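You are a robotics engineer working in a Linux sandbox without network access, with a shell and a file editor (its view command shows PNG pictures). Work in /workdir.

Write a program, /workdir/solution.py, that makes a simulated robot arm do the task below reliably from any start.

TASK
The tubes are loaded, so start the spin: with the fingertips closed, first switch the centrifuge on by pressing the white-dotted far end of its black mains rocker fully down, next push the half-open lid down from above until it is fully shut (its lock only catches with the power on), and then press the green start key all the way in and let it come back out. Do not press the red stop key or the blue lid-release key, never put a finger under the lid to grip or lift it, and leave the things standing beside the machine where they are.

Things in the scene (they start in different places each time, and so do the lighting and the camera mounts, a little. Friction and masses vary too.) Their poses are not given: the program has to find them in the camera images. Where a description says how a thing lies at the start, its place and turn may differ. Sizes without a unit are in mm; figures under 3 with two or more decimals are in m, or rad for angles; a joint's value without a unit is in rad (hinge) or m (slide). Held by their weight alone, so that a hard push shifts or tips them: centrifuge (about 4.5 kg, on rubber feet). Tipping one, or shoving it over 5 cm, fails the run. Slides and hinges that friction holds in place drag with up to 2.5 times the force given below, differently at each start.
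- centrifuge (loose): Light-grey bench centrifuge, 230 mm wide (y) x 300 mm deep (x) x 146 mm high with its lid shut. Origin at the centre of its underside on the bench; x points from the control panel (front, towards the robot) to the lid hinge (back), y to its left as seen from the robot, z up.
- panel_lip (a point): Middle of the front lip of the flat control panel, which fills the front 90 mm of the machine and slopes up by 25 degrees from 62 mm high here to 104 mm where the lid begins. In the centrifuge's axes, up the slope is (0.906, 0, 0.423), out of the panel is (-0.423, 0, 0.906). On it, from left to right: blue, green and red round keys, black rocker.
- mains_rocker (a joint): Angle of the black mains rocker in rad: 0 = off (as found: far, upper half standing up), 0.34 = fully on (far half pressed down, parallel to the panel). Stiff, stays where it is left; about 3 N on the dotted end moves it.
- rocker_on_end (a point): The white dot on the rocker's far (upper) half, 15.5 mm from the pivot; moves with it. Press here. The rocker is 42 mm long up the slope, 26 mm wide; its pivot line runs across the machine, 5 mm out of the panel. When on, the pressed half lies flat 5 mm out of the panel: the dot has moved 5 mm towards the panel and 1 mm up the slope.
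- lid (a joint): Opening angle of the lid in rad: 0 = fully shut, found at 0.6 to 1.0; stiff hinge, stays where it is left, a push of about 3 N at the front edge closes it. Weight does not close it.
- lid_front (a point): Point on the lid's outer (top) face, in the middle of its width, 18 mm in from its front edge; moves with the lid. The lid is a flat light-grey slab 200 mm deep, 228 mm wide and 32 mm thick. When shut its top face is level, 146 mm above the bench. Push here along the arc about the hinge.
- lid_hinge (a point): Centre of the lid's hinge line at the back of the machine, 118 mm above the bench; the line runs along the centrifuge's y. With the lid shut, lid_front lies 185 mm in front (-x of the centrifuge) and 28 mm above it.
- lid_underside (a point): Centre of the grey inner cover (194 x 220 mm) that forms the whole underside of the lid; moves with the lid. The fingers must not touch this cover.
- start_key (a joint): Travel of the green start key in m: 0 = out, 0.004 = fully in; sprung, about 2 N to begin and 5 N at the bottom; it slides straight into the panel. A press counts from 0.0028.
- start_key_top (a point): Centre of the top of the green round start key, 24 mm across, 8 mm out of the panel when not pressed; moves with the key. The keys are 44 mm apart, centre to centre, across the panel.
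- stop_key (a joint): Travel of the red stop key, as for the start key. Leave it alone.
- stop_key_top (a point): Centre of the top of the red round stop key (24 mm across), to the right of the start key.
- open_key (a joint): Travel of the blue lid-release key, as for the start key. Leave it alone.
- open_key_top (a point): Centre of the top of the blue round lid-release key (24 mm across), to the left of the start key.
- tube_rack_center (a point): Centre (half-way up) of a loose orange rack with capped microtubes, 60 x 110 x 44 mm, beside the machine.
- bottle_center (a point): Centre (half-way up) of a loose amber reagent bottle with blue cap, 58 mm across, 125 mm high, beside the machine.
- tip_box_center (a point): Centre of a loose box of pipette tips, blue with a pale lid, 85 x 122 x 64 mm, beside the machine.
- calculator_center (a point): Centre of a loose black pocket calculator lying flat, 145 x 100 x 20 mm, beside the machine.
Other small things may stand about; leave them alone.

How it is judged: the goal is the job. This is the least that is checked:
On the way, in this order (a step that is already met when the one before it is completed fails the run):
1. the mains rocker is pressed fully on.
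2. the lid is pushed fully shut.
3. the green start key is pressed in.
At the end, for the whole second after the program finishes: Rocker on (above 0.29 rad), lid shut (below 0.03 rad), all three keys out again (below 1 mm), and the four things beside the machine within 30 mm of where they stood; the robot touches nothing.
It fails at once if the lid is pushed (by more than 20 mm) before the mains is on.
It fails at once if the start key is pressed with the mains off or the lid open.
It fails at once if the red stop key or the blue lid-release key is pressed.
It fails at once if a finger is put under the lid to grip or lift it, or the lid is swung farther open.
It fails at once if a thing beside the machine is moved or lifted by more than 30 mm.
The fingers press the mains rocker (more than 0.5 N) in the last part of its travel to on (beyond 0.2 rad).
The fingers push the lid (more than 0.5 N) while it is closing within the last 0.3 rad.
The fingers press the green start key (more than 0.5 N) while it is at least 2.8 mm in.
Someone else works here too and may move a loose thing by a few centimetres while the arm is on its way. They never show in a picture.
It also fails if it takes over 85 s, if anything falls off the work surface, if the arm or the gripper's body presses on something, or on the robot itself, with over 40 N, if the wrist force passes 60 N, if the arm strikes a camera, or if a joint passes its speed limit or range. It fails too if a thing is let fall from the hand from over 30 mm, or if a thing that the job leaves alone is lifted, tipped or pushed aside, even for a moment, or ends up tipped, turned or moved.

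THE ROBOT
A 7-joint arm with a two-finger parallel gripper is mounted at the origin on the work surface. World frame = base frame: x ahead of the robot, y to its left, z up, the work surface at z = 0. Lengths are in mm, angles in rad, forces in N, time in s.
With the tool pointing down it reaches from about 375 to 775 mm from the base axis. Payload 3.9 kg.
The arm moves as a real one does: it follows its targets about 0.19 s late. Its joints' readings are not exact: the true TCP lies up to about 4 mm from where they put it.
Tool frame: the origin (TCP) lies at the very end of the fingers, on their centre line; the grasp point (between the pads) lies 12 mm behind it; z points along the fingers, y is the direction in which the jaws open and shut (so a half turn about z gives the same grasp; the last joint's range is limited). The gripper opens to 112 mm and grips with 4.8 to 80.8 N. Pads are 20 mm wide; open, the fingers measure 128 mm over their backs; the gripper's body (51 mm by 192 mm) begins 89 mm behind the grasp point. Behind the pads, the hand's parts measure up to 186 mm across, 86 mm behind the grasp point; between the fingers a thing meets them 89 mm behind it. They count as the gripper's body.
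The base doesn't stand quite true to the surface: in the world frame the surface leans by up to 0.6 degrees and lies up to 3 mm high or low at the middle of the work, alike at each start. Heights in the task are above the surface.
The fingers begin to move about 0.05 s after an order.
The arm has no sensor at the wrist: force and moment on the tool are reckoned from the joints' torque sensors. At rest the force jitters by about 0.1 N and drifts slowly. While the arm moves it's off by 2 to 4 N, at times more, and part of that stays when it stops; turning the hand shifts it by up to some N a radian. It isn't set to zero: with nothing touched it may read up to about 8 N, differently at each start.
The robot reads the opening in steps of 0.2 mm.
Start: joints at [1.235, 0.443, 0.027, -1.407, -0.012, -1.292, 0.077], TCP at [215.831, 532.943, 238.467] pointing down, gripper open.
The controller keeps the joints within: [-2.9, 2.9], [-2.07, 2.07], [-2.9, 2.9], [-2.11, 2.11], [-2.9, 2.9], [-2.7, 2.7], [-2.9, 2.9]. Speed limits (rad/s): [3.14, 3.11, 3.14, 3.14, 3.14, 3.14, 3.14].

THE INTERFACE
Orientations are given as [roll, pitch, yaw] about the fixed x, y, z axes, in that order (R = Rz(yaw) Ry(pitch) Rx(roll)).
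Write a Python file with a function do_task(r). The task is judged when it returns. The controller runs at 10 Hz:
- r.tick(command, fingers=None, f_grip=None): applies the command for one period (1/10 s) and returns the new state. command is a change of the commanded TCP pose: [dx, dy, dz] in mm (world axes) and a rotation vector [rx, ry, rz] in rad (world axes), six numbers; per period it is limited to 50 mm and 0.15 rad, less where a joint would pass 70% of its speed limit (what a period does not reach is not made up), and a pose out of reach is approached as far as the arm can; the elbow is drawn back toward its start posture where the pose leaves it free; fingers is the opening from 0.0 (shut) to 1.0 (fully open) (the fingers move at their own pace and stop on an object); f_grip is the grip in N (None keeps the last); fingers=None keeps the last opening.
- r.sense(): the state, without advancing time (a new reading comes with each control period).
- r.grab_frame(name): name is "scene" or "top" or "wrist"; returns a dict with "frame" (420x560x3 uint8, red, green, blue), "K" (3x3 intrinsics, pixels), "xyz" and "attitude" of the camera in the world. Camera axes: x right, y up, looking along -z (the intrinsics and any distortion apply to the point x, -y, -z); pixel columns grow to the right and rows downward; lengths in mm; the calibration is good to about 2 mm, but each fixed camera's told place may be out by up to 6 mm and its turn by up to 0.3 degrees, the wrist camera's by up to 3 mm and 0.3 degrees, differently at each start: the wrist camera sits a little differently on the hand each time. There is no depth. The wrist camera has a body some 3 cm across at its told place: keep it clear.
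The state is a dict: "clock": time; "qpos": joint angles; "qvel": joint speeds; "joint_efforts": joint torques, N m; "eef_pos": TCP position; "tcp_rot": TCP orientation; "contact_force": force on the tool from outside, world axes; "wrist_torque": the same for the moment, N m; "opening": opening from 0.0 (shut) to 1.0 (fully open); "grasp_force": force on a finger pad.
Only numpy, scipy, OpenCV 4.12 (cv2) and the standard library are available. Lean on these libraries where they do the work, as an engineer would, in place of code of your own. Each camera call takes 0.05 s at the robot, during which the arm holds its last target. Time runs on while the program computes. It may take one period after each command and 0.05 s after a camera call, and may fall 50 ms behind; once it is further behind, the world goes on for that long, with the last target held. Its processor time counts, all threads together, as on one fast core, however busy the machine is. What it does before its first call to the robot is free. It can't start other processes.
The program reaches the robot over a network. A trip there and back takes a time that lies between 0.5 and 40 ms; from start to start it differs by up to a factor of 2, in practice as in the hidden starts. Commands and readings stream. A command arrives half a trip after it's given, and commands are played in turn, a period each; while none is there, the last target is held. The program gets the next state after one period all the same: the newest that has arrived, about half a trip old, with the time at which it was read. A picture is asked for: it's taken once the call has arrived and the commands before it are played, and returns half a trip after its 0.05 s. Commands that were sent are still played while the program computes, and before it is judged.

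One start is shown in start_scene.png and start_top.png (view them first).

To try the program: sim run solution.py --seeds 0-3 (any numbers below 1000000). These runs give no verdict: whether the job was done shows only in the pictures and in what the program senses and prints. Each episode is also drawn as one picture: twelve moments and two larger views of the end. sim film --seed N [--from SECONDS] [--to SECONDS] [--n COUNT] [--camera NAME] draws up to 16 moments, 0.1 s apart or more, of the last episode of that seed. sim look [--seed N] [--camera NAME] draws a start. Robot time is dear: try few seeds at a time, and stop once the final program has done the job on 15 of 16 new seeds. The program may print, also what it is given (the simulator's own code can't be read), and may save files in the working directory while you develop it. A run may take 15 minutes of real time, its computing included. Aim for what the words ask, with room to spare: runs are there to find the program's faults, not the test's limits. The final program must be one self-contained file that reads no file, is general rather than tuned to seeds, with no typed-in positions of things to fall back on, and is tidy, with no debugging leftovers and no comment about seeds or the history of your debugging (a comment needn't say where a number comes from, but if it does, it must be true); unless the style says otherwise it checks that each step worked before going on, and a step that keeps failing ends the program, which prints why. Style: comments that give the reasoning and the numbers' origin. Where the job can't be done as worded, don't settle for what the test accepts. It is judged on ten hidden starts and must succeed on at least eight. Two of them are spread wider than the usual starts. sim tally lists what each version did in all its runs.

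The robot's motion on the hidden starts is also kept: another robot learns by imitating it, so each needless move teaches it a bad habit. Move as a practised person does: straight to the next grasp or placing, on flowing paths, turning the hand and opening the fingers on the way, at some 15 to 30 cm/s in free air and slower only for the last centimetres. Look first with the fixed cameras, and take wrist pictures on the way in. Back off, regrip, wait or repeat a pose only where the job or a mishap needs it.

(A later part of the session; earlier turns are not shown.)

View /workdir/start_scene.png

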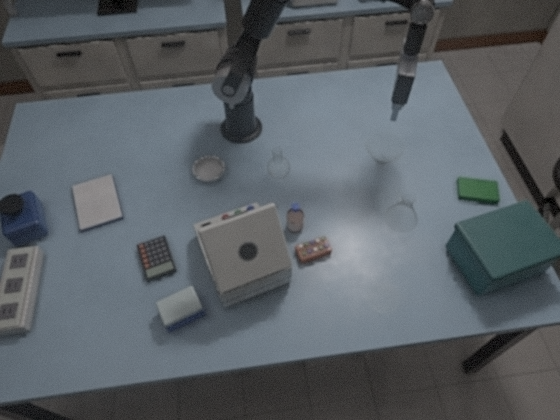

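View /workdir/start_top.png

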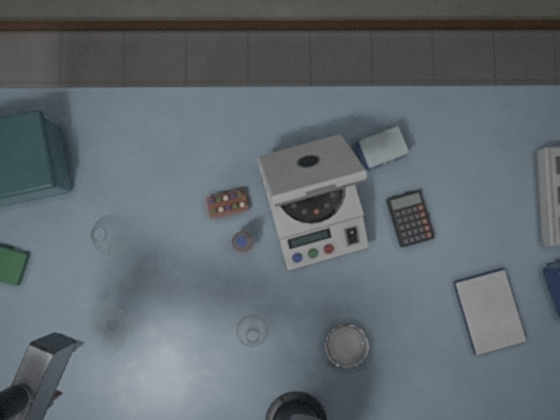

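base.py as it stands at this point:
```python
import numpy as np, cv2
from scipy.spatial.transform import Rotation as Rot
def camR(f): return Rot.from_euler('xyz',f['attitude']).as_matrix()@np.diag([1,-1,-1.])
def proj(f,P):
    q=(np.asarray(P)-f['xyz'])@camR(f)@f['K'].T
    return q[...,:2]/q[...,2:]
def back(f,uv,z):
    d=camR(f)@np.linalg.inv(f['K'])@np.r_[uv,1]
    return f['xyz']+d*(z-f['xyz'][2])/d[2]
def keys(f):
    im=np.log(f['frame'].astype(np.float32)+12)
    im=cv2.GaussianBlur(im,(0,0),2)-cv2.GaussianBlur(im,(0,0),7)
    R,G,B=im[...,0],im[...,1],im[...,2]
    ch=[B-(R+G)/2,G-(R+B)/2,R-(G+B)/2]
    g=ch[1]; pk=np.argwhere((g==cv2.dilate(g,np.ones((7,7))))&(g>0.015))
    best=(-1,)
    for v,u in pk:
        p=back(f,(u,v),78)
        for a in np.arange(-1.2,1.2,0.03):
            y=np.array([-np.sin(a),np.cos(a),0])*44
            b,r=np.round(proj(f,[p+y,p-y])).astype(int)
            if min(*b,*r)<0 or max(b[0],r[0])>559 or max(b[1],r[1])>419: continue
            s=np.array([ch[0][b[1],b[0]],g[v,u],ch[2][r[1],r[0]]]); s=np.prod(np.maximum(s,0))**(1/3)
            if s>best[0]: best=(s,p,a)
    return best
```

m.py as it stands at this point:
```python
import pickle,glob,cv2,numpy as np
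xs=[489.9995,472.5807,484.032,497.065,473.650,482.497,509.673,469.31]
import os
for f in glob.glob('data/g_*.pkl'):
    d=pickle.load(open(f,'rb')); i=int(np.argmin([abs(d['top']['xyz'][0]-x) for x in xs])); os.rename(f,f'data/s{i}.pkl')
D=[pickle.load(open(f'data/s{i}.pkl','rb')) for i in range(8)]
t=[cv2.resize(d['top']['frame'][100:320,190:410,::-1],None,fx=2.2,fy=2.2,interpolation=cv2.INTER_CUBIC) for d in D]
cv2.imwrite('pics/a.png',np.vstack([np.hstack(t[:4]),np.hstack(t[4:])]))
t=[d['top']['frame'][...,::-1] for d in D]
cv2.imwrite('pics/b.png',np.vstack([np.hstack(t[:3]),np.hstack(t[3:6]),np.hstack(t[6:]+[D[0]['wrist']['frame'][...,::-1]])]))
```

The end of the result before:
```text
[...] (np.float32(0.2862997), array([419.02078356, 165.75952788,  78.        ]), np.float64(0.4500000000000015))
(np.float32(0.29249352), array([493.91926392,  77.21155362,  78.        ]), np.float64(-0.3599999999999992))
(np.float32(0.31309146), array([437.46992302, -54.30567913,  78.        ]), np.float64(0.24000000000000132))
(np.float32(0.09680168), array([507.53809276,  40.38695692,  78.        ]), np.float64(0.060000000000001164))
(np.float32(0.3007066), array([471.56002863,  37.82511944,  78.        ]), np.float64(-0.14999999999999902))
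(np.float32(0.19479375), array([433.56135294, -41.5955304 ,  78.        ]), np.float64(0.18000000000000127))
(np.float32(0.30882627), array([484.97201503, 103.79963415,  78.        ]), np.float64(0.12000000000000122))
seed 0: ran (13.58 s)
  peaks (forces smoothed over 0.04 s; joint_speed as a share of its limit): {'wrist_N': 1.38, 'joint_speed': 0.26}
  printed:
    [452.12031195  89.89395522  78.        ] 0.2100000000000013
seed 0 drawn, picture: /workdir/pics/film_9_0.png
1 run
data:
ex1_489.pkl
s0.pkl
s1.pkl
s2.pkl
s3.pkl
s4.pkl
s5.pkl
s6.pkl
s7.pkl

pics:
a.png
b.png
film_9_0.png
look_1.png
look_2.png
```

```bash
cd /workdir; cat > m.py <<'E'
import pickle,cv2,numpy as np
np.set_printoptions(precision=2,suppress=True,linewidth=200)
top,sc,top2,log,pics=pickle.load(open('data/ex1_489.pkl','rb'))
t=[p[0]['frame'][...,::-1] for p in pics]+[top2['frame'][...,::-1],sc['frame'][...,::-1]]
cv2.imwrite('pics/b.png',np.vstack([np.hstack(t[i:i+3]) for i in range(0,12,3)]))
for c,R,s in log: print('%.2f'%s['clock'],c,s['eef_pos']-c,s['contact_force'],s['qpos'],'%.2f'%s['opening'])
from base import *
for f,s,s2 in pics:
    for q in (s,s2):
        T=Rot.from_euler('xyz',q['tcp_rot']); print(q['clock'],T.inv().apply(f['xyz']-q['eef_pos']),(T.inv()*Rot.from_matrix(camR(f))).as_rotvec()*100)
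E
python3 m.py
```

View /workdir/pics/b.png

View /workdir/pics/film_9_0.png

```text
0.25 [216.54 530.84 237.87] [-0.93  1.82 -0.05] [ 1.76  1.35 -2.35] [ 1.23  0.44  0.03 -1.41 -0.01 -1.29  0.08] 1.00
0.35 [219.2  525.61 237.98] [-3.56  7.05 -0.12] [ 1.85  1.52 -2.35] [ 1.23  0.44  0.03 -1.41 -0.01 -1.29  0.08] 0.91
0.45 [223.46 517.23 238.16] [-7.83 15.26 -0.26] [ 1.47  2.18 -2.17] [ 1.23  0.44  0.03 -1.41 -0.01 -1.29  0.08] 0.81
0.55 [229.19 505.94 238.4 ] [-11.53  22.11  -0.61] [ 0.81  1.96 -3.11] [ 1.23  0.44  0.02 -1.42 -0.01 -1.29  0.08] 0.70
0.65 [236.26 492.03 238.69] [-14.03  27.25  -0.58] [ 1.91  2.29 -2.01] [ 1.23  0.43  0.01 -1.44 -0.01 -1.28  0.08] 0.58
0.75 [244.54 475.74 239.04] [-16.13  32.21  -0.24] [ 1.91  3.29 -3.7 ] [ 1.22  0.41  0.   -1.46 -0.   -1.27  0.08] 0.47
0.85 [253.88 457.35 239.42] [-18.2   36.96  -0.01] [ 2.61  2.06 -1.91] [ 1.21  0.39 -0.01 -1.48  0.   -1.27  0.08] 0.36
0.95 [264.17 437.11 239.85] [-20.18  41.25   0.04] [ 1.85  1.35 -2.79] [ 1.19  0.37 -0.03 -1.51  0.01 -1.26  0.09] 0.25
1.05 [275.25 415.29 240.31] [-21.96  45.1    0.01] [ 2.2   2.27 -3.68] [ 1.18  0.35 -0.05 -1.54  0.02 -1.25  0.09] 0.14
1.15 [287.01 392.15 240.8 ] [-23.52  48.45  -0.02] [ 2.65  1.54 -3.66] [ 1.16  0.33 -0.07 -1.57  0.02 -1.24  0.09] 0.03
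1.25 [299.3  367.96 241.31] [-24.82  51.3   -0.02] [ 2.49  0.49 -2.02] [ 1.14  0.31 -0.09 -1.6   0.03 -1.23  0.09] 0.00
1.35 [311.99 342.98 241.84] [-25.88  53.53  -0.1 ] [ 2.35  0.57 -3.01] [ 1.11  0.29 -0.11 -1.63  0.03 -1.22  0.09] 0.00
1.45 [324.95 317.47 242.37] [-26.62  55.18  -0.16] [ 3.46  1.31 -3.26] [ 1.08  0.27 -0.13 -1.66  0.04 -1.22  0.08] 0.00
1.55 [338.04 291.7  242.92] [-27.1   56.28  -0.2 ] [ 2.89  1.47 -3.57] [ 1.05  0.25 -0.16 -1.68  0.04 -1.21  0.08] 0.00
1.65 [351.14 265.93 243.46] [-27.36  56.79  -0.2 ] [ 5.91  2.33 -4.82] [ 1.02  0.24 -0.18 -1.7   0.05 -1.21  0.07] 0.00
1.75 [364.1  240.43 244.  ] [-27.41  56.75  -0.19] [ 4.43  1.96 -5.02] [ 0.98  0.23 -0.21 -1.71  0.05 -1.2   0.06] 0.00
1.85 [376.79 215.45 244.53] [-27.15  56.13  -0.16] [ 4.54  0.26 -3.21] [ 0.94  0.22 -0.23 -1.73  0.05 -1.2   0.04] 0.00
1.95 [389.08 191.26 245.04] [-26.65  54.86  -0.17] [ 5.14  2.08 -3.85] [ 0.9   0.21 -0.25 -1.73  0.06 -1.2   0.03] 0.00
2.13 [400.84 168.12 245.52] [-17.5   36.01   0.36] [ 5.22 -0.18 -4.84] [ 0.82  0.21 -0.29 -1.73  0.06 -1.2   0.  ] 0.00
2.23 [411.92 146.3  245.99] [-22.1   43.39   0.17] [ 2.68  1.4  -3.55] [ 0.8   0.21 -0.3  -1.73  0.07 -1.2  -0.01] 0.00
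2.33 [422.2  126.06 246.41] [-24.36  44.95   0.36] [ 4.74 -0.11 -4.43] [ 0.76  0.21 -0.31 -1.73  0.07 -1.2  -0.03] 0.00
2.52 [431.55 107.67 246.8 ] [-15.43  28.93   1.47] [ 6.27 -2.28 -3.48] [ 0.68  0.22 -0.33 -1.72  0.08 -1.2  -0.05] 0.00
2.62 [439.83  91.38 247.14] [-17.78  33.7    1.3 ] [ 5.9   0.35 -2.86] [ 0.66  0.23 -0.34 -1.71  0.08 -1.21 -0.06] 0.00
2.72 [446.9   77.46 247.44] [-17.22  33.62   1.05] [ 4.57  0.01 -4.51] [ 0.62  0.24 -0.34 -1.7   0.09 -1.21 -0.07] 0.00
2.90 [452.63  66.18 247.67] [-10.32  19.14   1.19] [ 6.54 -1.91 -3.1 ] [ 0.56  0.26 -0.35 -1.68  0.09 -1.21 -0.09] 0.00
3.00 [456.89  57.8  247.85] [-10.3   19.53   1.05] [ 6.1  -0.45 -3.8 ] [ 0.54  0.26 -0.35 -1.67  0.1  -1.22 -0.09] 0.00
3.10 [459.54  52.57 247.96] [-8.1  15.47  0.98] [ 6.91 -0.94 -3.63] [ 0.52  0.27 -0.35 -1.66  0.1  -1.22 -0.1 ] 0.00
3.28 [460.46  50.77 248.  ] [-2.59  3.18  0.78] [ 5.6  -1.86 -1.86] [ 0.48  0.28 -0.34 -1.65  0.1  -1.23 -0.1 ] 0.00
3.38 [460.46  50.77 248.  ] [-1.22  1.65  0.57] [ 5.23 -1.93 -2.4 ] [ 0.47  0.28 -0.34 -1.65  0.1  -1.23 -0.1 ] 0.00
3.48 [460.46  50.77 248.  ] [-0.49  1.54  0.29] [ 4.09 -1.41 -2.02] [ 0.46  0.28 -0.33 -1.65  0.1  -1.23 -0.1 ] 0.00
3.58 [460.46  50.77 248.  ] [-0.    2.1  -0.26] [ 4.   -0.83 -2.57] [ 0.45  0.28 -0.32 -1.65  0.1  -1.23 -0.1 ] 0.00
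3.68 [460.46  50.77 248.  ] [ 0.73  1.56 -0.63] [ 4.26 -1.32 -3.26] [ 0.44  0.28 -0.31 -1.65  0.09 -1.23 -0.1 ] 0.00
3.78 [460.46  50.77 248.  ] [ 1.43  1.28 -0.86] [ 4.37 -1.63 -3.79] [ 0.44  0.28 -0.3  -1.65  0.09 -1.23 -0.1 ] 0.00
3.97 [460.64  49.93 245.42] [1.13 1.74 2.88] [ 4.09 -1.61 -3.29] [ 0.43  0.28 -0.29 -1.65  0.08 -1.23 -0.09] 0.00
4.07 [461.11  47.72 238.62] [-0.46  3.36  9.34] [ 4.34 -0.49 -2.64] [ 0.42  0.27 -0.29 -1.65  0.08 -1.23 -0.09] 0.00
4.17 [461.78  44.58 229.02] [-1.78  5.48 16.36] [ 4.97 -0.31 -2.84] [ 0.42  0.27 -0.28 -1.66  0.08 -1.22 -0.09] 0.00
4.27 [462.54  40.99 218.  ] [-1.54  7.21 22.94] [ 6.73 -1.7  -3.21] [ 0.41  0.27 -0.27 -1.67  0.08 -1.2  -0.09] 0.00
4.37 [463.31  37.4  206.98] [-1.25  7.77 26.9 ] [ 4.36 -2.23 -4.46] [ 0.4   0.28 -0.27 -1.69  0.08 -1.18 -0.1 ] 0.00
4.47 [463.98  34.27 197.38] [-1.07  6.99 25.65] [ 6.46 -2.05 -2.13] [ 0.38  0.29 -0.26 -1.7   0.08 -1.16 -0.11] 0.00
4.57 [464.45  32.05 190.58] [-0.87  5.19 20.89] [ 5.92 -1.9  -2.95] [ 0.37  0.3  -0.26 -1.72  0.08 -1.13 -0.12] 0.00
4.67 [464.63  31.21 188.  ] [-0.61  3.12 13.35] [ 4.37 -1.42 -4.23] [ 0.36  0.31 -0.25 -1.73  0.08 -1.11 -0.13] 0.00
4.77 [464.63  31.21 188.  ] [-0.34  1.3   6.23] [ 5.42 -2.03 -3.9 ] [ 0.35  0.32 -0.25 -1.74  0.08 -1.09 -0.13] 0.00
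4.87 [464.63  31.21 188.  ] [-0.1   0.46  2.58] [ 5.03 -2.45 -3.67] [ 0.34  0.32 -0.24 -1.75  0.08 -1.08 -0.14] 0.00
4.97 [464.63  31.21 188.  ] [0.06 0.67 1.17] [ 4.86 -1.66 -3.89] [ 0.34  0.32 -0.23 -1.75  0.08 -1.08 -0.14] 0.00
5.07 [464.63  31.21 188.  ] [0.01 1.23 0.27] [ 5.25 -2.01 -3.49] [ 0.33  0.32 -0.23 -1.75  0.08 -1.08 -0.14] 0.00
5.17 [464.63  31.21 188.  ] [-0.18  1.58 -0.51] [ 4.53 -2.6  -3.07] [ 0.33  0.32 -0.22 -1.76  0.08 -1.08 -0.13] 0.00
5.35 [464.09  33.73 187.14] [ 0.34 -1.76 -0.56] [ 4.86 -2.02 -3.  ] [ 0.32  0.32 -0.21 -1.76  0.08 -1.07 -0.13] 0.00
5.45 [462.67  40.38 184.88] [ 1.69 -8.13  1.27] [ 5.04 -2.69 -2.79] [ 0.32  0.32 -0.21 -1.76  0.07 -1.07 -0.13] 0.00
5.55 [460.67  49.78 181.67] [  3.47 -16.29   4.08] [ 5.73 -2.66 -2.88] [ 0.32  0.31 -0.21 -1.77  0.07 -1.06 -0.12] 0.00
5.65 [458.37  60.55 178.  ] [  4.78 -22.82   6.41] [ 4.91 -2.97 -3.08] [ 0.33  0.3  -0.2  -1.79  0.07 -1.04 -0.1 ] 0.00
5.75 [456.08  71.33 174.33] [  5.34 -24.55   7.72] [ 6.58 -1.98 -2.07] [ 0.34  0.29 -0.2  -1.81  0.07 -1.01 -0.08] 0.00
5.85 [454.07  80.72 171.12] [  5.24 -23.54   7.81] [ 6.21 -0.67 -3.39] [ 0.37  0.28 -0.19 -1.84  0.06 -0.98 -0.06] 0.00
5.95 [452.66  87.37 168.86] [  4.44 -19.92   6.78] [ 6.53 -2.68 -3.39] [ 0.39  0.27 -0.19 -1.86  0.06 -0.94 -0.03] 0.00
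6.05 [452.12  89.89 168.  ] [  2.9  -13.25   4.66] [ 4.93 -0.9  -2.92] [ 0.41  0.26 -0.19 -1.89  0.06 -0.91 -0.01] 0.00
6.15 [452.12  89.89 168.  ] [ 1.32 -6.33  2.56] [ 6.18 -0.6  -3.16] [ 0.43  0.25 -0.18 -1.9   0.05 -0.88  0.01] 0.00
6.25 [452.12  89.89 168.  ] [ 0.55 -2.36  1.43] [ 6.22 -1.95 -3.41] [ 0.44  0.24 -0.18 -1.91  0.05 -0.87  0.02] 0.00
6.35 [452.12  89.89 168.  ] [ 0.38 -0.8   0.93] [ 6.65 -1.21 -2.95] [ 0.44  0.24 -0.18 -1.92  0.05 -0.87  0.03] 0.00
6.45 [452.12  89.89 168.  ] [ 0.36 -0.29  0.69] [ 6.57 -1.55 -2.74] [ 0.44  0.24 -0.18 -1.92  0.05 -0.86  0.03] 0.00
6.55 [452.12  89.89 168.  ] [ 0.3  -0.06  0.58] [ 6.43 -1.71 -2.58] [ 0.44  0.24 -0.18 -1.92  0.05 -0.86  0.03] 0.00
6.73 [452.65  87.43 168.56] [-0.29  2.83  0.04] [ 6.47 -1.27 -2.62] [ 0.44  0.24 -0.18 -1.92  0.05 -0.86  0.03] 0.00
6.83 [454.07  80.74 170.08] [-1.72  9.59 -1.52] [ 5.87 -0.41 -3.06] [ 0.44  0.24 -0.18 -1.92  0.05 -0.86  0.03] 0.00
6.93 [456.17  70.88 172.32] [-4.91 17.78 -3.27] [ 5.33  0.08 -2.66] [ 0.43  0.24 -0.18 -1.92  0.06 -0.87  0.01] 0.00
7.03 [458.72  58.91 175.04] [-5.58 23.97 -2.37] [ 5.7  -2.08 -4.04] [ 0.39  0.25 -0.18 -1.9   0.1  -0.9  -0.02] 0.00
7.13 [461.5   45.88 178.  ] [-6.33 27.84 -2.84] [ 5.24 -0.17 -1.6 ] [ 0.34  0.26 -0.18 -1.87  0.14 -0.93 -0.06] 0.00
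7.23 [464.28  32.86 180.96] [-6.81 29.54 -3.44] [ 6.97 -0.6  -3.75] [ 0.27  0.27 -0.17 -1.84  0.19 -0.98 -0.11] 0.00
7.33 [466.83  20.88 183.68] [-6.69 28.98 -3.54] [ 5.23 -3.08 -3.55] [ 0.21  0.3  -0.17 -1.8   0.25 -1.04 -0.15] 0.00
7.43 [468.93  11.03 185.92] [-5.97 26.1  -3.07] [ 6.98 -4.14 -3.69] [ 0.14  0.32 -0.17 -1.76  0.29 -1.1  -0.19] 0.00
7.53 [470.36   4.34 187.44] [-4.73 20.8  -2.09] [ 7.74 -1.88 -2.62] [ 0.07  0.35 -0.16 -1.72  0.33 -1.15 -0.22] 0.00
7.63 [470.88   1.87 188.  ] [-2.98 13.07 -0.55] [ 6.54 -2.04 -3.85] [ 0.02  0.37 -0.16 -1.69  0.36 -1.2  -0.23] 0.00
7.73 [470.88   1.87 188.  ] [-1.36  5.75  0.84] [ 6.83 -2.17 -4.6 ] [-0.02  0.38 -0.15 -1.67  0.38 -1.23 -0.24] 0.00
7.83 [470.88   1.87 188.  ] [-0.59  2.2   1.55] [ 6.85 -2.81 -3.15] [-0.04  0.39 -0.14 -1.65  0.39 -1.25 -0.25] 0.00
7.93 [470.88   1.87 188.  ] [-0.17  1.3   1.59] [ 7.6  -2.51 -3.63] [-0.06  0.4  -0.13 -1.65  0.39 -1.26 -0.25] 0.00
8.03 [470.88   1.87 188.  ] [0.05 1.33 1.38] [ 7.08 -2.71 -3.13] [-0.06  0.4  -0.12 -1.65  0.39 -1.26 -0.25] 0.00
8.13 [470.88   1.87 188.  ] [0.44 1.71 1.28] [ 7.28 -2.45 -3.21] [-0.07  0.4  -0.12 -1.65  0.39 -1.26 -0.24] 0.00
8.32 [470.73   2.58 190.19] [ 1.14  0.96 -1.23] [ 6.28 -2.95 -2.13] [-0.08  0.4  -0.11 -1.65  0.39 -1.26 -0.24] 0.00
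8.42 [470.3    4.58 196.31] [ 1.44 -1.59 -7.66] [ 5.73 -3.39 -2.06] [-0.08  0.4  -0.1  -1.65  0.38 -1.26 -0.24] 0.00
8.52 [469.65   7.65 205.71] [  1.24  -4.79 -16.01] [ 6.7  -3.25 -3.08] [-0.08  0.39 -0.1  -1.65  0.37 -1.26 -0.24] 0.00
8.62 [468.82  11.57 217.74] [  1.51  -9.37 -22.73] [ 6.12 -4.94 -4.37] [-0.08  0.37 -0.09 -1.66  0.36 -1.25 -0.24] 0.00
8.72 [467.84  16.13 231.73] [  1.96 -11.17 -27.18] [ 6.7  -3.65 -3.54] [-0.06  0.34 -0.08 -1.67  0.34 -1.24 -0.25] 0.00
8.82 [466.78  21.12 247.04] [  2.36 -11.9  -30.57] [ 5.25 -1.54 -3.55] [-0.04  0.3  -0.08 -1.68  0.31 -1.22 -0.25] 0.00
8.92 [465.67  26.32 263.  ] [  2.63 -12.64 -33.13] [ 5.87 -3.21 -2.4 ] [-0.02  0.26 -0.07 -1.7   0.28 -1.21 -0.26] 0.00
9.02 [464.56  31.53 278.96] [  2.72 -12.97 -34.35] [ 3.91 -3.01 -3.57] [ 0.01  0.22 -0.06 -1.71  0.25 -1.19 -0.27] 0.00
9.12 [463.5   36.52 294.27] [  2.73 -12.85 -34.06] [ 5.48 -2.32 -2.06] [ 0.04  0.17 -0.06 -1.72  0.21 -1.18 -0.28] 0.00
9.22 [462.53  41.08 308.26] [  2.61 -12.23 -32.29] [ 4.73 -1.82 -2.05] [ 0.07  0.12 -0.05 -1.74  0.17 -1.16 -0.29] 0.00
9.32 [461.69  45.   320.29] [  2.36 -11.11 -29.02] [ 5.52 -0.02 -1.16] [ 0.1   0.08 -0.04 -1.75  0.13 -1.14 -0.29] 0.00
9.42 [461.04  48.06 329.69] [  1.98  -9.52 -24.31] [ 4.29 -2.25 -2.83] [ 0.13  0.04 -0.03 -1.76  0.1  -1.13 -0.3 ] 0.00
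9.52 [460.61  50.06 335.81] [  1.5   -7.41 -18.06] [ 5.28 -1.22 -2.53] [ 0.15  0.01 -0.02 -1.77  0.06 -1.12 -0.31] 0.00
9.62 [460.46  50.77 338.  ] [  1.02  -4.67 -10.49] [ 4.79 -1.22 -1.41] [ 0.17 -0.02 -0.01 -1.78  0.04 -1.11 -0.31] 0.00
9.72 [460.46  50.77 338.  ] [ 0.47 -2.01 -4.07] [ 4.34 -1.73 -2.02] [ 0.19 -0.04 -0.01 -1.79  0.02 -1.1  -0.32] 0.00
9.82 [460.46  50.77 338.  ] [ 0.23 -0.39 -1.01] [ 5.13 -1.39 -0.69] [ 0.19 -0.04 -0.01 -1.79  0.01 -1.1  -0.32] 0.00
9.92 [460.46  50.77 338.  ] [ 0.26  1.18 -0.15] [ 4.89 -1.61  0.51] [ 0.2  -0.05 -0.01 -1.79  0.01 -1.1  -0.32] 0.00
10.02 [460.46  50.77 338.  ] [0.32 2.58 0.01] [ 3.7  -2.1  -0.39] [ 0.21 -0.05 -0.01 -1.79  0.01 -1.1  -0.32] 0.00
10.12 [460.46  50.77 338.  ] [0.15 1.94 0.06] [ 4.56 -1.17 -0.2 ] [ 0.21 -0.05 -0.02 -1.79  0.01 -1.1  -0.32] 0.00
10.30 [462.48  51.8  338.29] [-2.24 -0.36 -0.23] [ 5.04 -1.61 -0.44] [ 0.21 -0.05 -0.02 -1.79  0.01 -1.1  -0.32] 0.00
10.40 [468.12  54.67 339.11] [-7.98 -3.26 -1.03] [ 4.85 -1.39 -0.68] [ 0.22 -0.05 -0.03 -1.79  0.01 -1.1  -0.32] 0.00
10.50 [476.8   59.08 340.36] [-13.89  -6.75   0.28] [ 3.94  0.07 -1.11] [ 0.22 -0.04 -0.03 -1.78  0.   -1.1  -0.31] 0.00
10.60 [487.89  64.73 341.97] [-19.78 -11.44   0.37] [ 4.16 -0.49 -0.68] [ 0.22 -0.02 -0.03 -1.76  0.   -1.12 -0.29] 0.00
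10.70 [500.8   71.29 343.83] [-24.53 -15.33  -0.85] [ 4.87 -0.34 -0.73] [ 0.22  0.01 -0.02 -1.72 -0.   -1.14 -0.27] 0.00
10.80 [514.92  78.48 345.87] [-28.31 -17.17  -1.61] [ 4.34 -0.52 -1.37] [ 0.22  0.04 -0.01 -1.68 -0.01 -1.17 -0.24] 0.00
10.90 [529.64  85.97 348.  ] [-30.73 -18.38  -1.84] [ 4.98 -0.24 -2.64] [ 0.22  0.09 -0.   -1.62 -0.01 -1.21 -0.2 ] 0.00
11.00 [544.37  93.46 350.13] [-31.81 -18.87  -1.93] [ 5.17 -0.48 -3.67] [ 0.22  0.14  0.01 -1.55 -0.02 -1.26 -0.16] 0.00
11.10 [558.48 100.64 352.17] [-31.57 -18.32  -1.87] [ 4.01 -2.28 -3.23] [ 0.22  0.19  0.02 -1.48 -0.02 -1.31 -0.12] 0.00
11.20 [571.39 107.21 354.03] [-30.05 -16.67  -1.71] [ 4.42 -0.76 -3.73] [ 0.22  0.24  0.03 -1.4  -0.03 -1.37 -0.08] 0.00
11.30 [582.49 112.85 355.64] [-27.21 -14.05  -1.43] [ 4.01 -1.03 -2.67] [ 0.22  0.3   0.04 -1.32 -0.03 -1.42 -0.04] 0.00
11.40 [591.16 117.26 356.89] [-23.15 -10.51  -1.1 ] [ 5.49 -1.13 -2.72] [ 0.22  0.35  0.06 -1.24 -0.03 -1.48 -0.  ] 0.00
11.50 [596.81 120.14 357.71] [-17.67  -6.65  -0.69] [ 5.22 -1.06 -3.28] [ 0.22  0.4   0.07 -1.17 -0.04 -1.53  0.03] 0.00
11.60 [598.82 121.16 358.  ] [-10.76  -2.95  -0.18] [ 5.27 -1.03 -1.89] [ 0.22  0.43  0.08 -1.11 -0.04 -1.57  0.05] 0.00
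11.70 [598.82 121.16 358.  ] [-4.68  0.2   0.12] [ 6.43 -1.57 -3.  ] [ 0.22  0.46  0.09 -1.07 -0.04 -1.6   0.07] 0.00
11.80 [598.82 121.16 358.  ] [-1.79  1.66  0.3 ] [ 7.11 -1.49 -3.42] [ 0.22  0.47  0.09 -1.04 -0.04 -1.62  0.08] 0.00
11.90 [598.82 121.16 358.  ] [-0.76  1.57  0.79] [ 7.35 -1.98 -3.9 ] [ 0.21  0.48  0.09 -1.03 -0.05 -1.63  0.08] 0.00
12.00 [598.82 121.16 358.  ] [-0.32  0.97  1.24] [ 7.19 -2.   -4.08] [ 0.21  0.48  0.1  -1.03 -0.05 -1.63  0.08] 0.00
12.10 [598.82 121.16 358.  ] [-0.08  0.47  1.29] [ 6.92 -2.16 -4.07] [ 0.21  0.48  0.1  -1.03 -0.05 -1.63  0.08] 0.00
1.95 [  81.     29.34 -189.94] [-20.92 -21.49 157.73]
2.0333 [  84.4     2.7  -189.46] [-21.28 -20.93 153.54]
2.3333 [  82.3    27.45 -190.35] [-20.83 -21.34 157.43]
2.4167 [  82.41    5.41 -188.97] [-21.39 -21.14 153.94]
2.7167 [  83.24   25.22 -189.83] [-21.01 -21.39 157.09]
2.8 [  81.55    8.89 -189.63] [-21.15 -21.07 154.48]
3.1 [  83.26   22.68 -189.73] [-21.08 -21.34 156.71]
3.1833 [  81.83   12.85 -189.78] [-21.03 -21.15 155.08]
3.7833 [  82.78   18.69 -189.99] [-21.05 -21.21 156.05]
3.8667 [  82.6    18.56 -189.17] [-21.13 -21.35 156.03]
5.1667 [  82.7    18.74 -189.54] [-21.15 -21.24 156.03]
5.25 [  82.57   18.57 -190.06] [-20.96 -21.27 156.05]
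6.55 [  82.63   18.58 -189.74] [-21.06 -21.25 156.04]
6.6333 [  82.66   18.78 -189.73] [-21.07 -21.26 156.06]
8.1333 [  82.79   18.73 -189.65] [-21.   -21.34 156.1 ]
8.2167 [  82.38   18.57 -189.89] [-21.16 -21.14 155.97]
10.1167 [  82.39   18.95 -189.79] [-21.09 -21.25 156.1 ]
10.2 [  82.94   18.35 -189.67] [-21.05 -21.27 155.98]
12.1 [  82.69   18.81 -189.7 ] [-21.07 -21.28 156.07]
12.1833 [  82.54   18.5  -189.89] [-21.05 -21.22 156.02]
```

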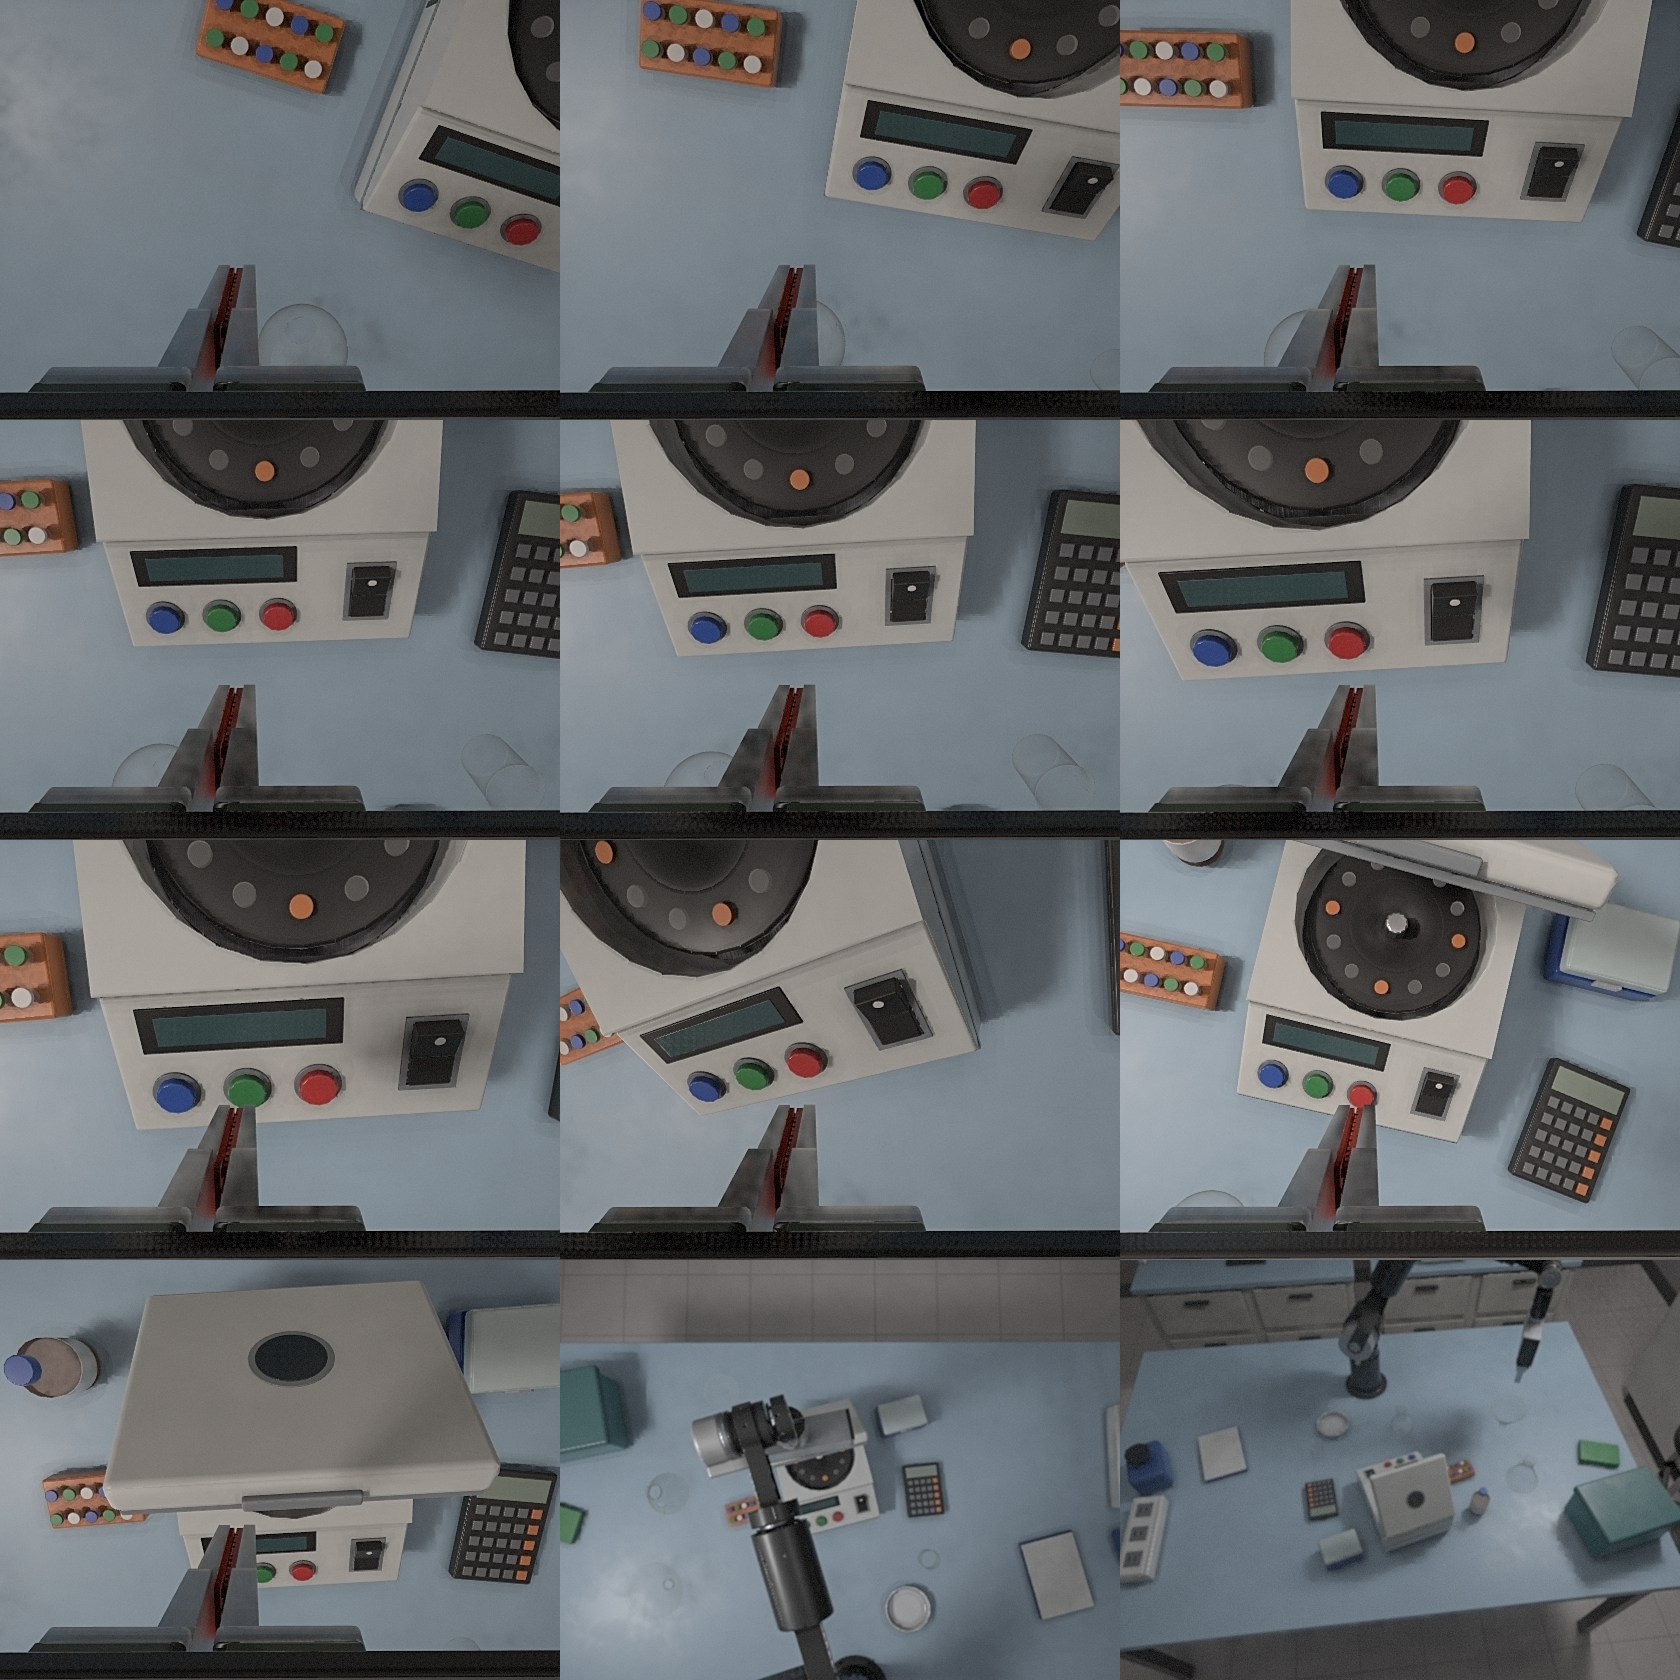

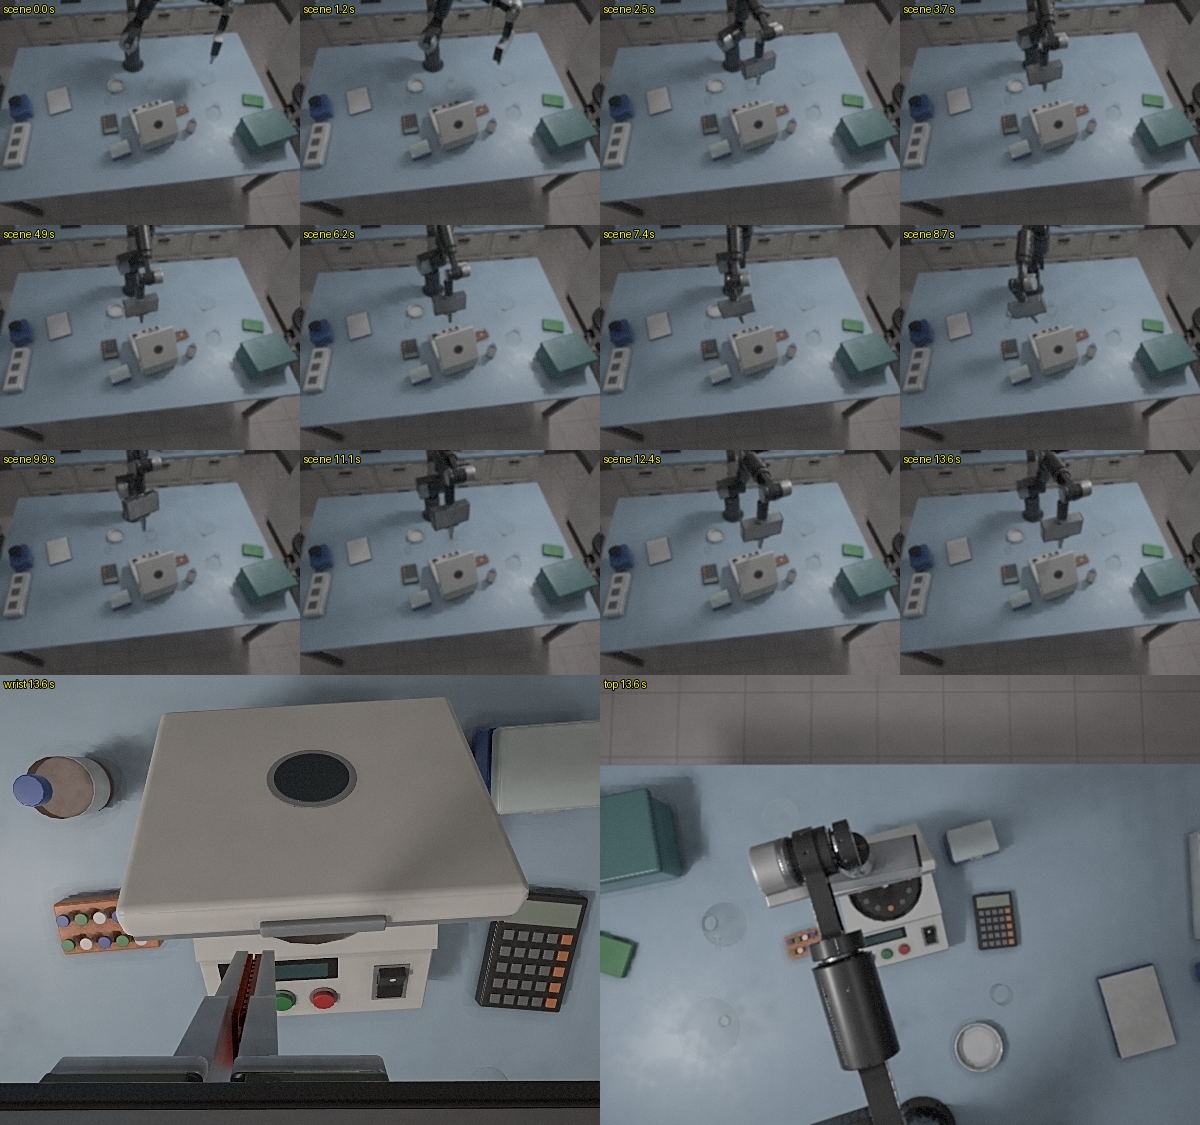

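```bash
cd /workdir; cat > kin.py <<'E'
import pickle,cv2,numpy as np
from base import *
from scipy.optimize import least_squares
np.set_printoptions(precision=2,suppress=True,linewidth=200)
top,sc,top2,log,pics=pickle.load(open('data/ex1_489.pkl','rb'))
Q=np.array([s['qpos'] for _,_,s in log]);P=np.array([s['eef_pos'] for _,_,s in log]);RR=Rot.from_euler('xyz',[s['tcp_rot'] for _,_,s in log])
def fk(q,p,sg=(1,-1,-1)):
    R=np.eye(3);x=np.array([0,0,p[0]]);ax='zyzyzyz';s=[1,sg[0],1,sg[1],1,sg[2],1]
    off={1:(p[4],p[7],0),2:(p[5],0,p[1]),3:(p[6],0,0),4:(p[8],p[9],p[2]),5:(p[10],0,0),6:(0,0,p[3])}
    for i in range(7):
        R=R@Rot.from_euler(ax[i],s[i]*q[i]).as_matrix()
        if i in off: x=x+R@off[i]
    return x,R
for i in (0,40,70,85): print((Rot.from_matrix(fk(Q[i],np.zeros(11))[1]).inv()*RR[i]).as_rotvec())
for n in (4,11):
  f=lambda p:(np.array([fk(q,np.r_[p,np.zeros(11-n)])[0] for q in Q])-P).ravel()
  r=least_squares(f,np.r_[350,400,400,350,np.zeros(n-4)]);print(r.x,np.abs(r.fun).max())
f,s,_=pics[6]
T=Rot.from_euler('xyz',s['tcp_rot'])
im=cv2.resize(f['frame'][...,::-1],None,fx=4,fy=4,interpolation=cv2.INTER_CUBIC)
for x in (-10,-5,0,5,10):
  for y in (-8,0,8):
    uv=proj(f,s['eef_pos']+T.apply([x,y,0]));print(x,y,uv); cv2.circle(im,tuple(((uv+.5)*4).astype(int)),2,(0,255,255),-1)
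cv2.imwrite('pics/a.png',im[600:1600,500:2000])
d=pickle.load(open('data/s0.pkl','rb'));f=d['wrist'];s=d['s'];T=Rot.from_euler('xyz',s['tcp_rot'])
im=cv2.resize(f['frame'][...,::-1],None,fx=4,fy=4,interpolation=cv2.INTER_CUBIC)
for x in (-10,-5,0,5,10):
  for y in (-56,56):
   for z in (0,-24):
    uv=proj(f,s['eef_pos']+T.apply([x,y,z])); cv2.circle(im,tuple(((uv+.5)*4).astype(int)),2,(0,255,255),-1)
cv2.imwrite('pics/b.png',im[950:1650,0:1900])
E
python3 kin.py
```

View /workdir/pics/a.png

View /workdir/pics/b.png

```text
[0.   0.   3.14]
[0.   0.   3.14]
[0.   0.   3.14]
[0.   0.   3.14]
[295.26 346.66 412.41 246.07] 47.28557834981825
[293.15 495.55 389.08 372.23   0.46  25.42  45.12  35.1  -32.19 -73.99  35.63] 7.782629581888614
-10 -8 [219.64 303.25]
-10 0 [237.78 303.25]
-10 8 [255.93 303.26]
-5 -8 [219.25 292.81]
-5 0 [237.51 292.82]
-5 8 [255.77 292.83]
0 -8 [218.86 282.24]
0 0 [237.24 282.25]
0 8 [255.62 282.25]
5 -8 [218.46 271.53]
5 0 [236.96 271.54]
5 8 [255.46 271.54]
10 -8 [218.06 260.68]
10 0 [236.68 260.69]
10 8 [255.3  260.69]
```

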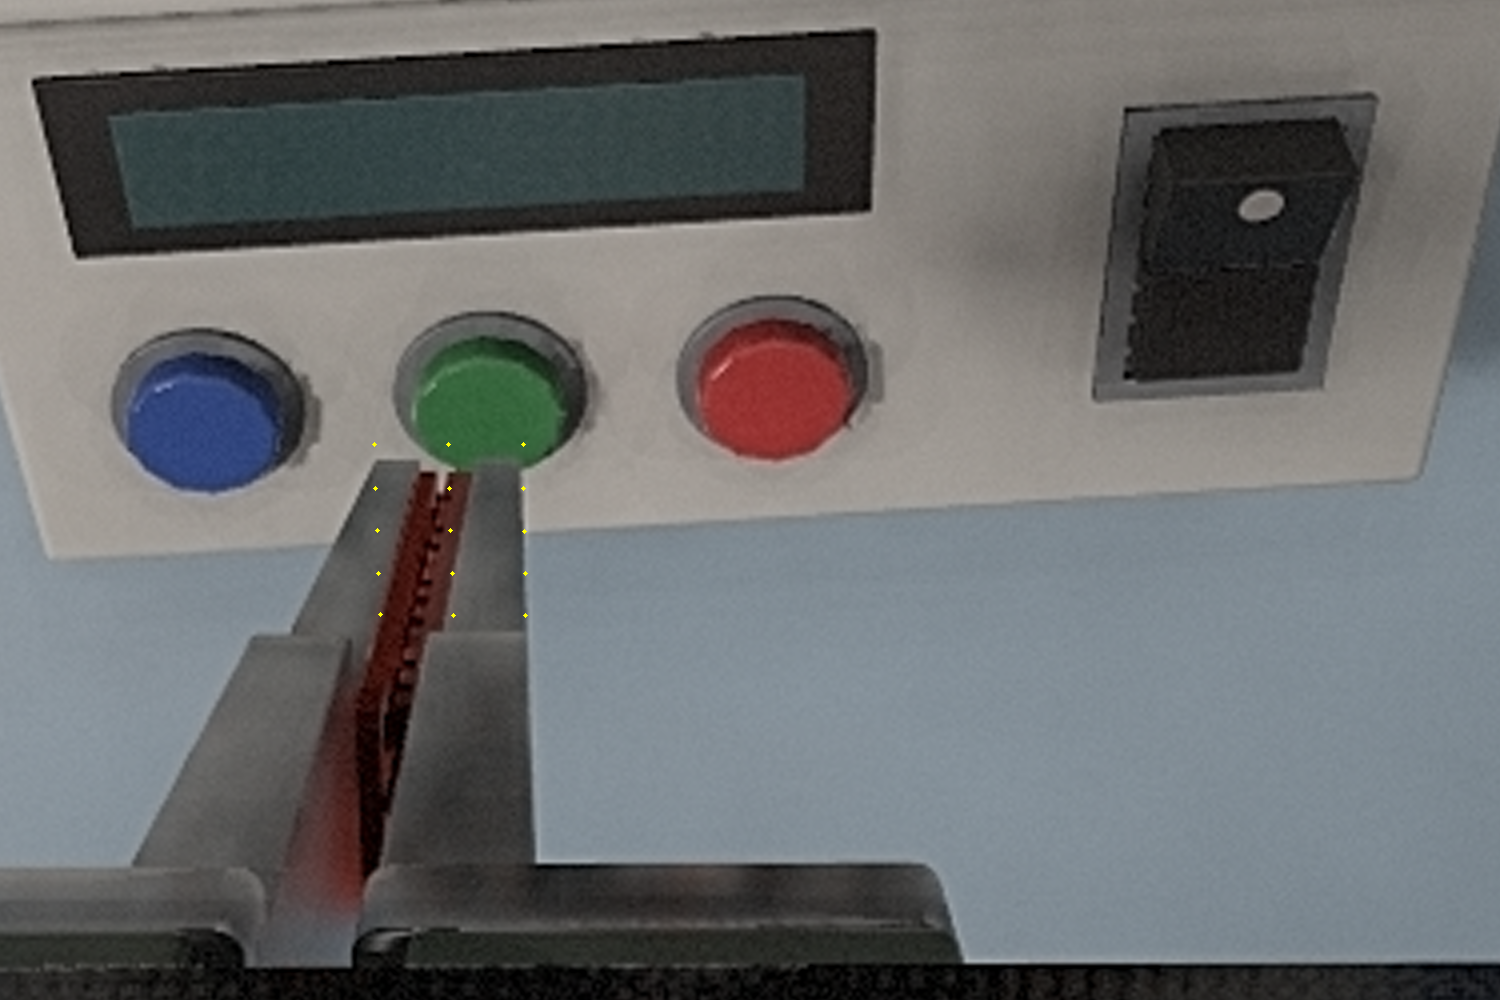

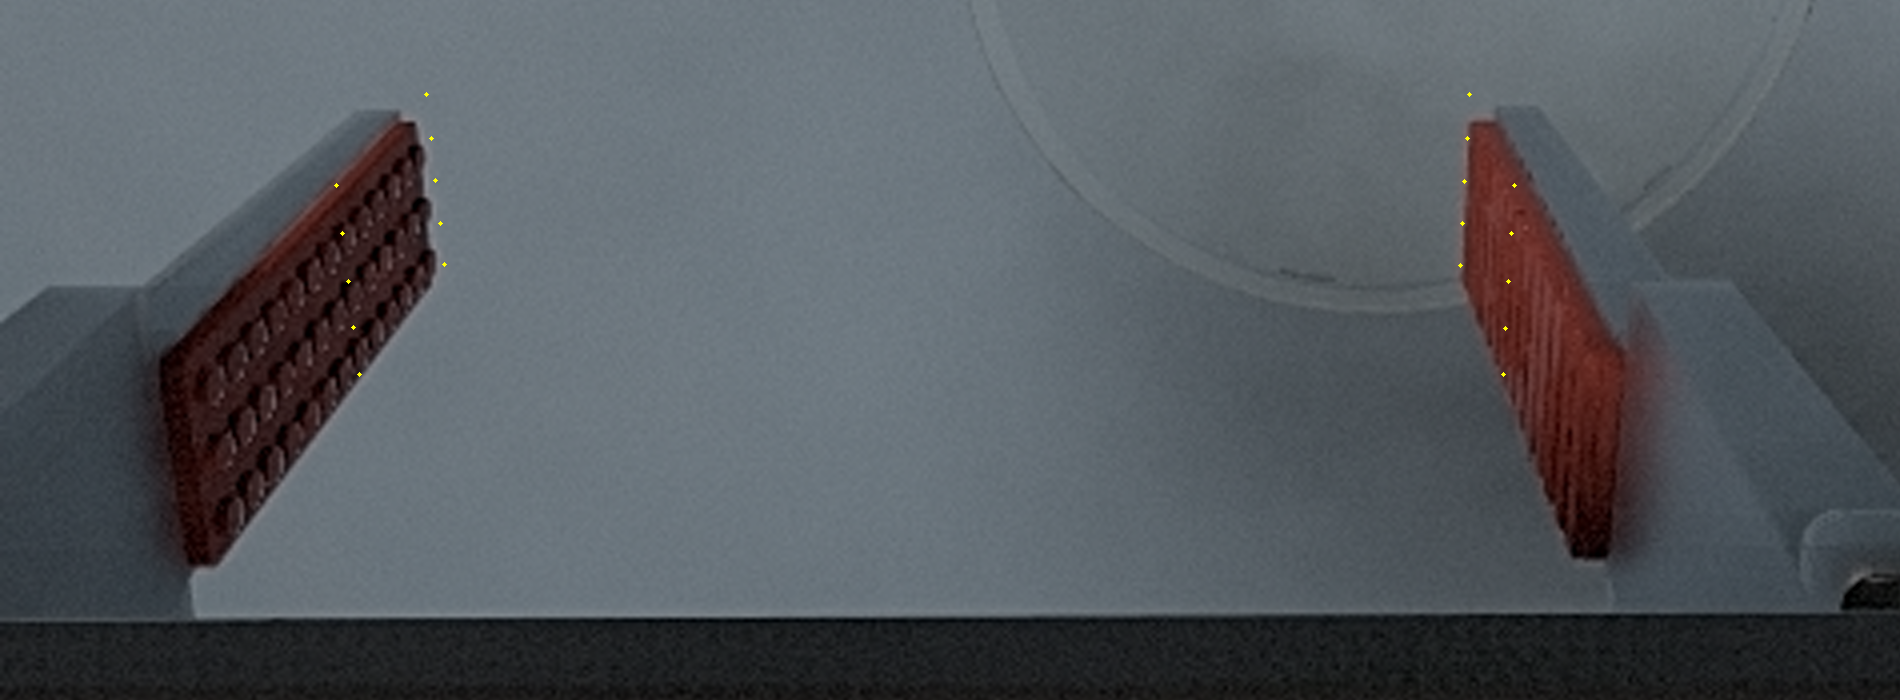

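```bash
cd /workdir; cat > kin.py <<'E'
import pickle,cv2,numpy as np
from base import *
from scipy.optimize import least_squares
np.set_printoptions(precision=2,suppress=True,linewidth=200)
top,sc,top2,log,pics=pickle.load(open('data/ex1_489.pkl','rb'))
Q=np.array([s['qpos'] for _,_,s in log]);P=np.array([s['eef_pos'] for _,_,s in log]);RR=Rot.from_euler('xyz',[s['tcp_rot'] for _,_,s in log])
def Rs(q):
    R=np.eye(3);o=[R]
    for i in range(7):
        R=R@Rot.from_euler('zyzyzyz'[i],[1,1,1,-1,1,-1,1][i]*q[i]).as_matrix();o.append(R)
    return o
print(np.abs(np.array([(Rot.from_matrix(Rs(q)[7]@np.diag([-1,-1,1])).inv()*R).as_rotvec() for q,R in zip(Q,RR)])).max(0)*1000)
A=np.vstack([np.hstack(Rs(q)) for q in Q])
x=np.linalg.lstsq(A,P.ravel(),rcond=1e-6)[0];print(x.reshape(8,3),np.abs(A@x-P.ravel()).max())
t=[]
for i in range(8):
    d=pickle.load(open(f'data/s{i}.pkl','rb'));f=d['wrist'];s=d['s'];T=Rot.from_euler('xyz',s['tcp_rot'])
    im=cv2.resize(f['frame'][...,::-1],None,fx=4,fy=4,interpolation=cv2.INTER_CUBIC)
    for x in (-10,-5,0,5,10):
      for y in (-56,56):
        uv=proj(f,s['eef_pos']+T.apply([x,y,0])); cv2.circle(im,tuple(((uv+.5)*4).astype(int)),2,(0,255,255),-1)
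    t.append(np.hstack([im[980:1300,300:520],im[980:1300,1380:1600]]))
cv2.imwrite('pics/b.png',np.vstack([np.hstack(t[:4]),np.hstack(t[4:])]))
E
python3 kin.py
```

View /workdir/pics/b.png

```text
[0. 0. 0.]
[[  0.     0.   138.31]
 [  0.    38.2  138.32]
 [  0.    38.2  232.81]
 [  0.   -34.35 232.81]
 [  0.   -34.35 193.45]
 [ -0.   -23.15 193.45]
 [  0.   -23.15 175.7 ]
 [  0.     0.   175.71]] 6.821210263296962e-13
```

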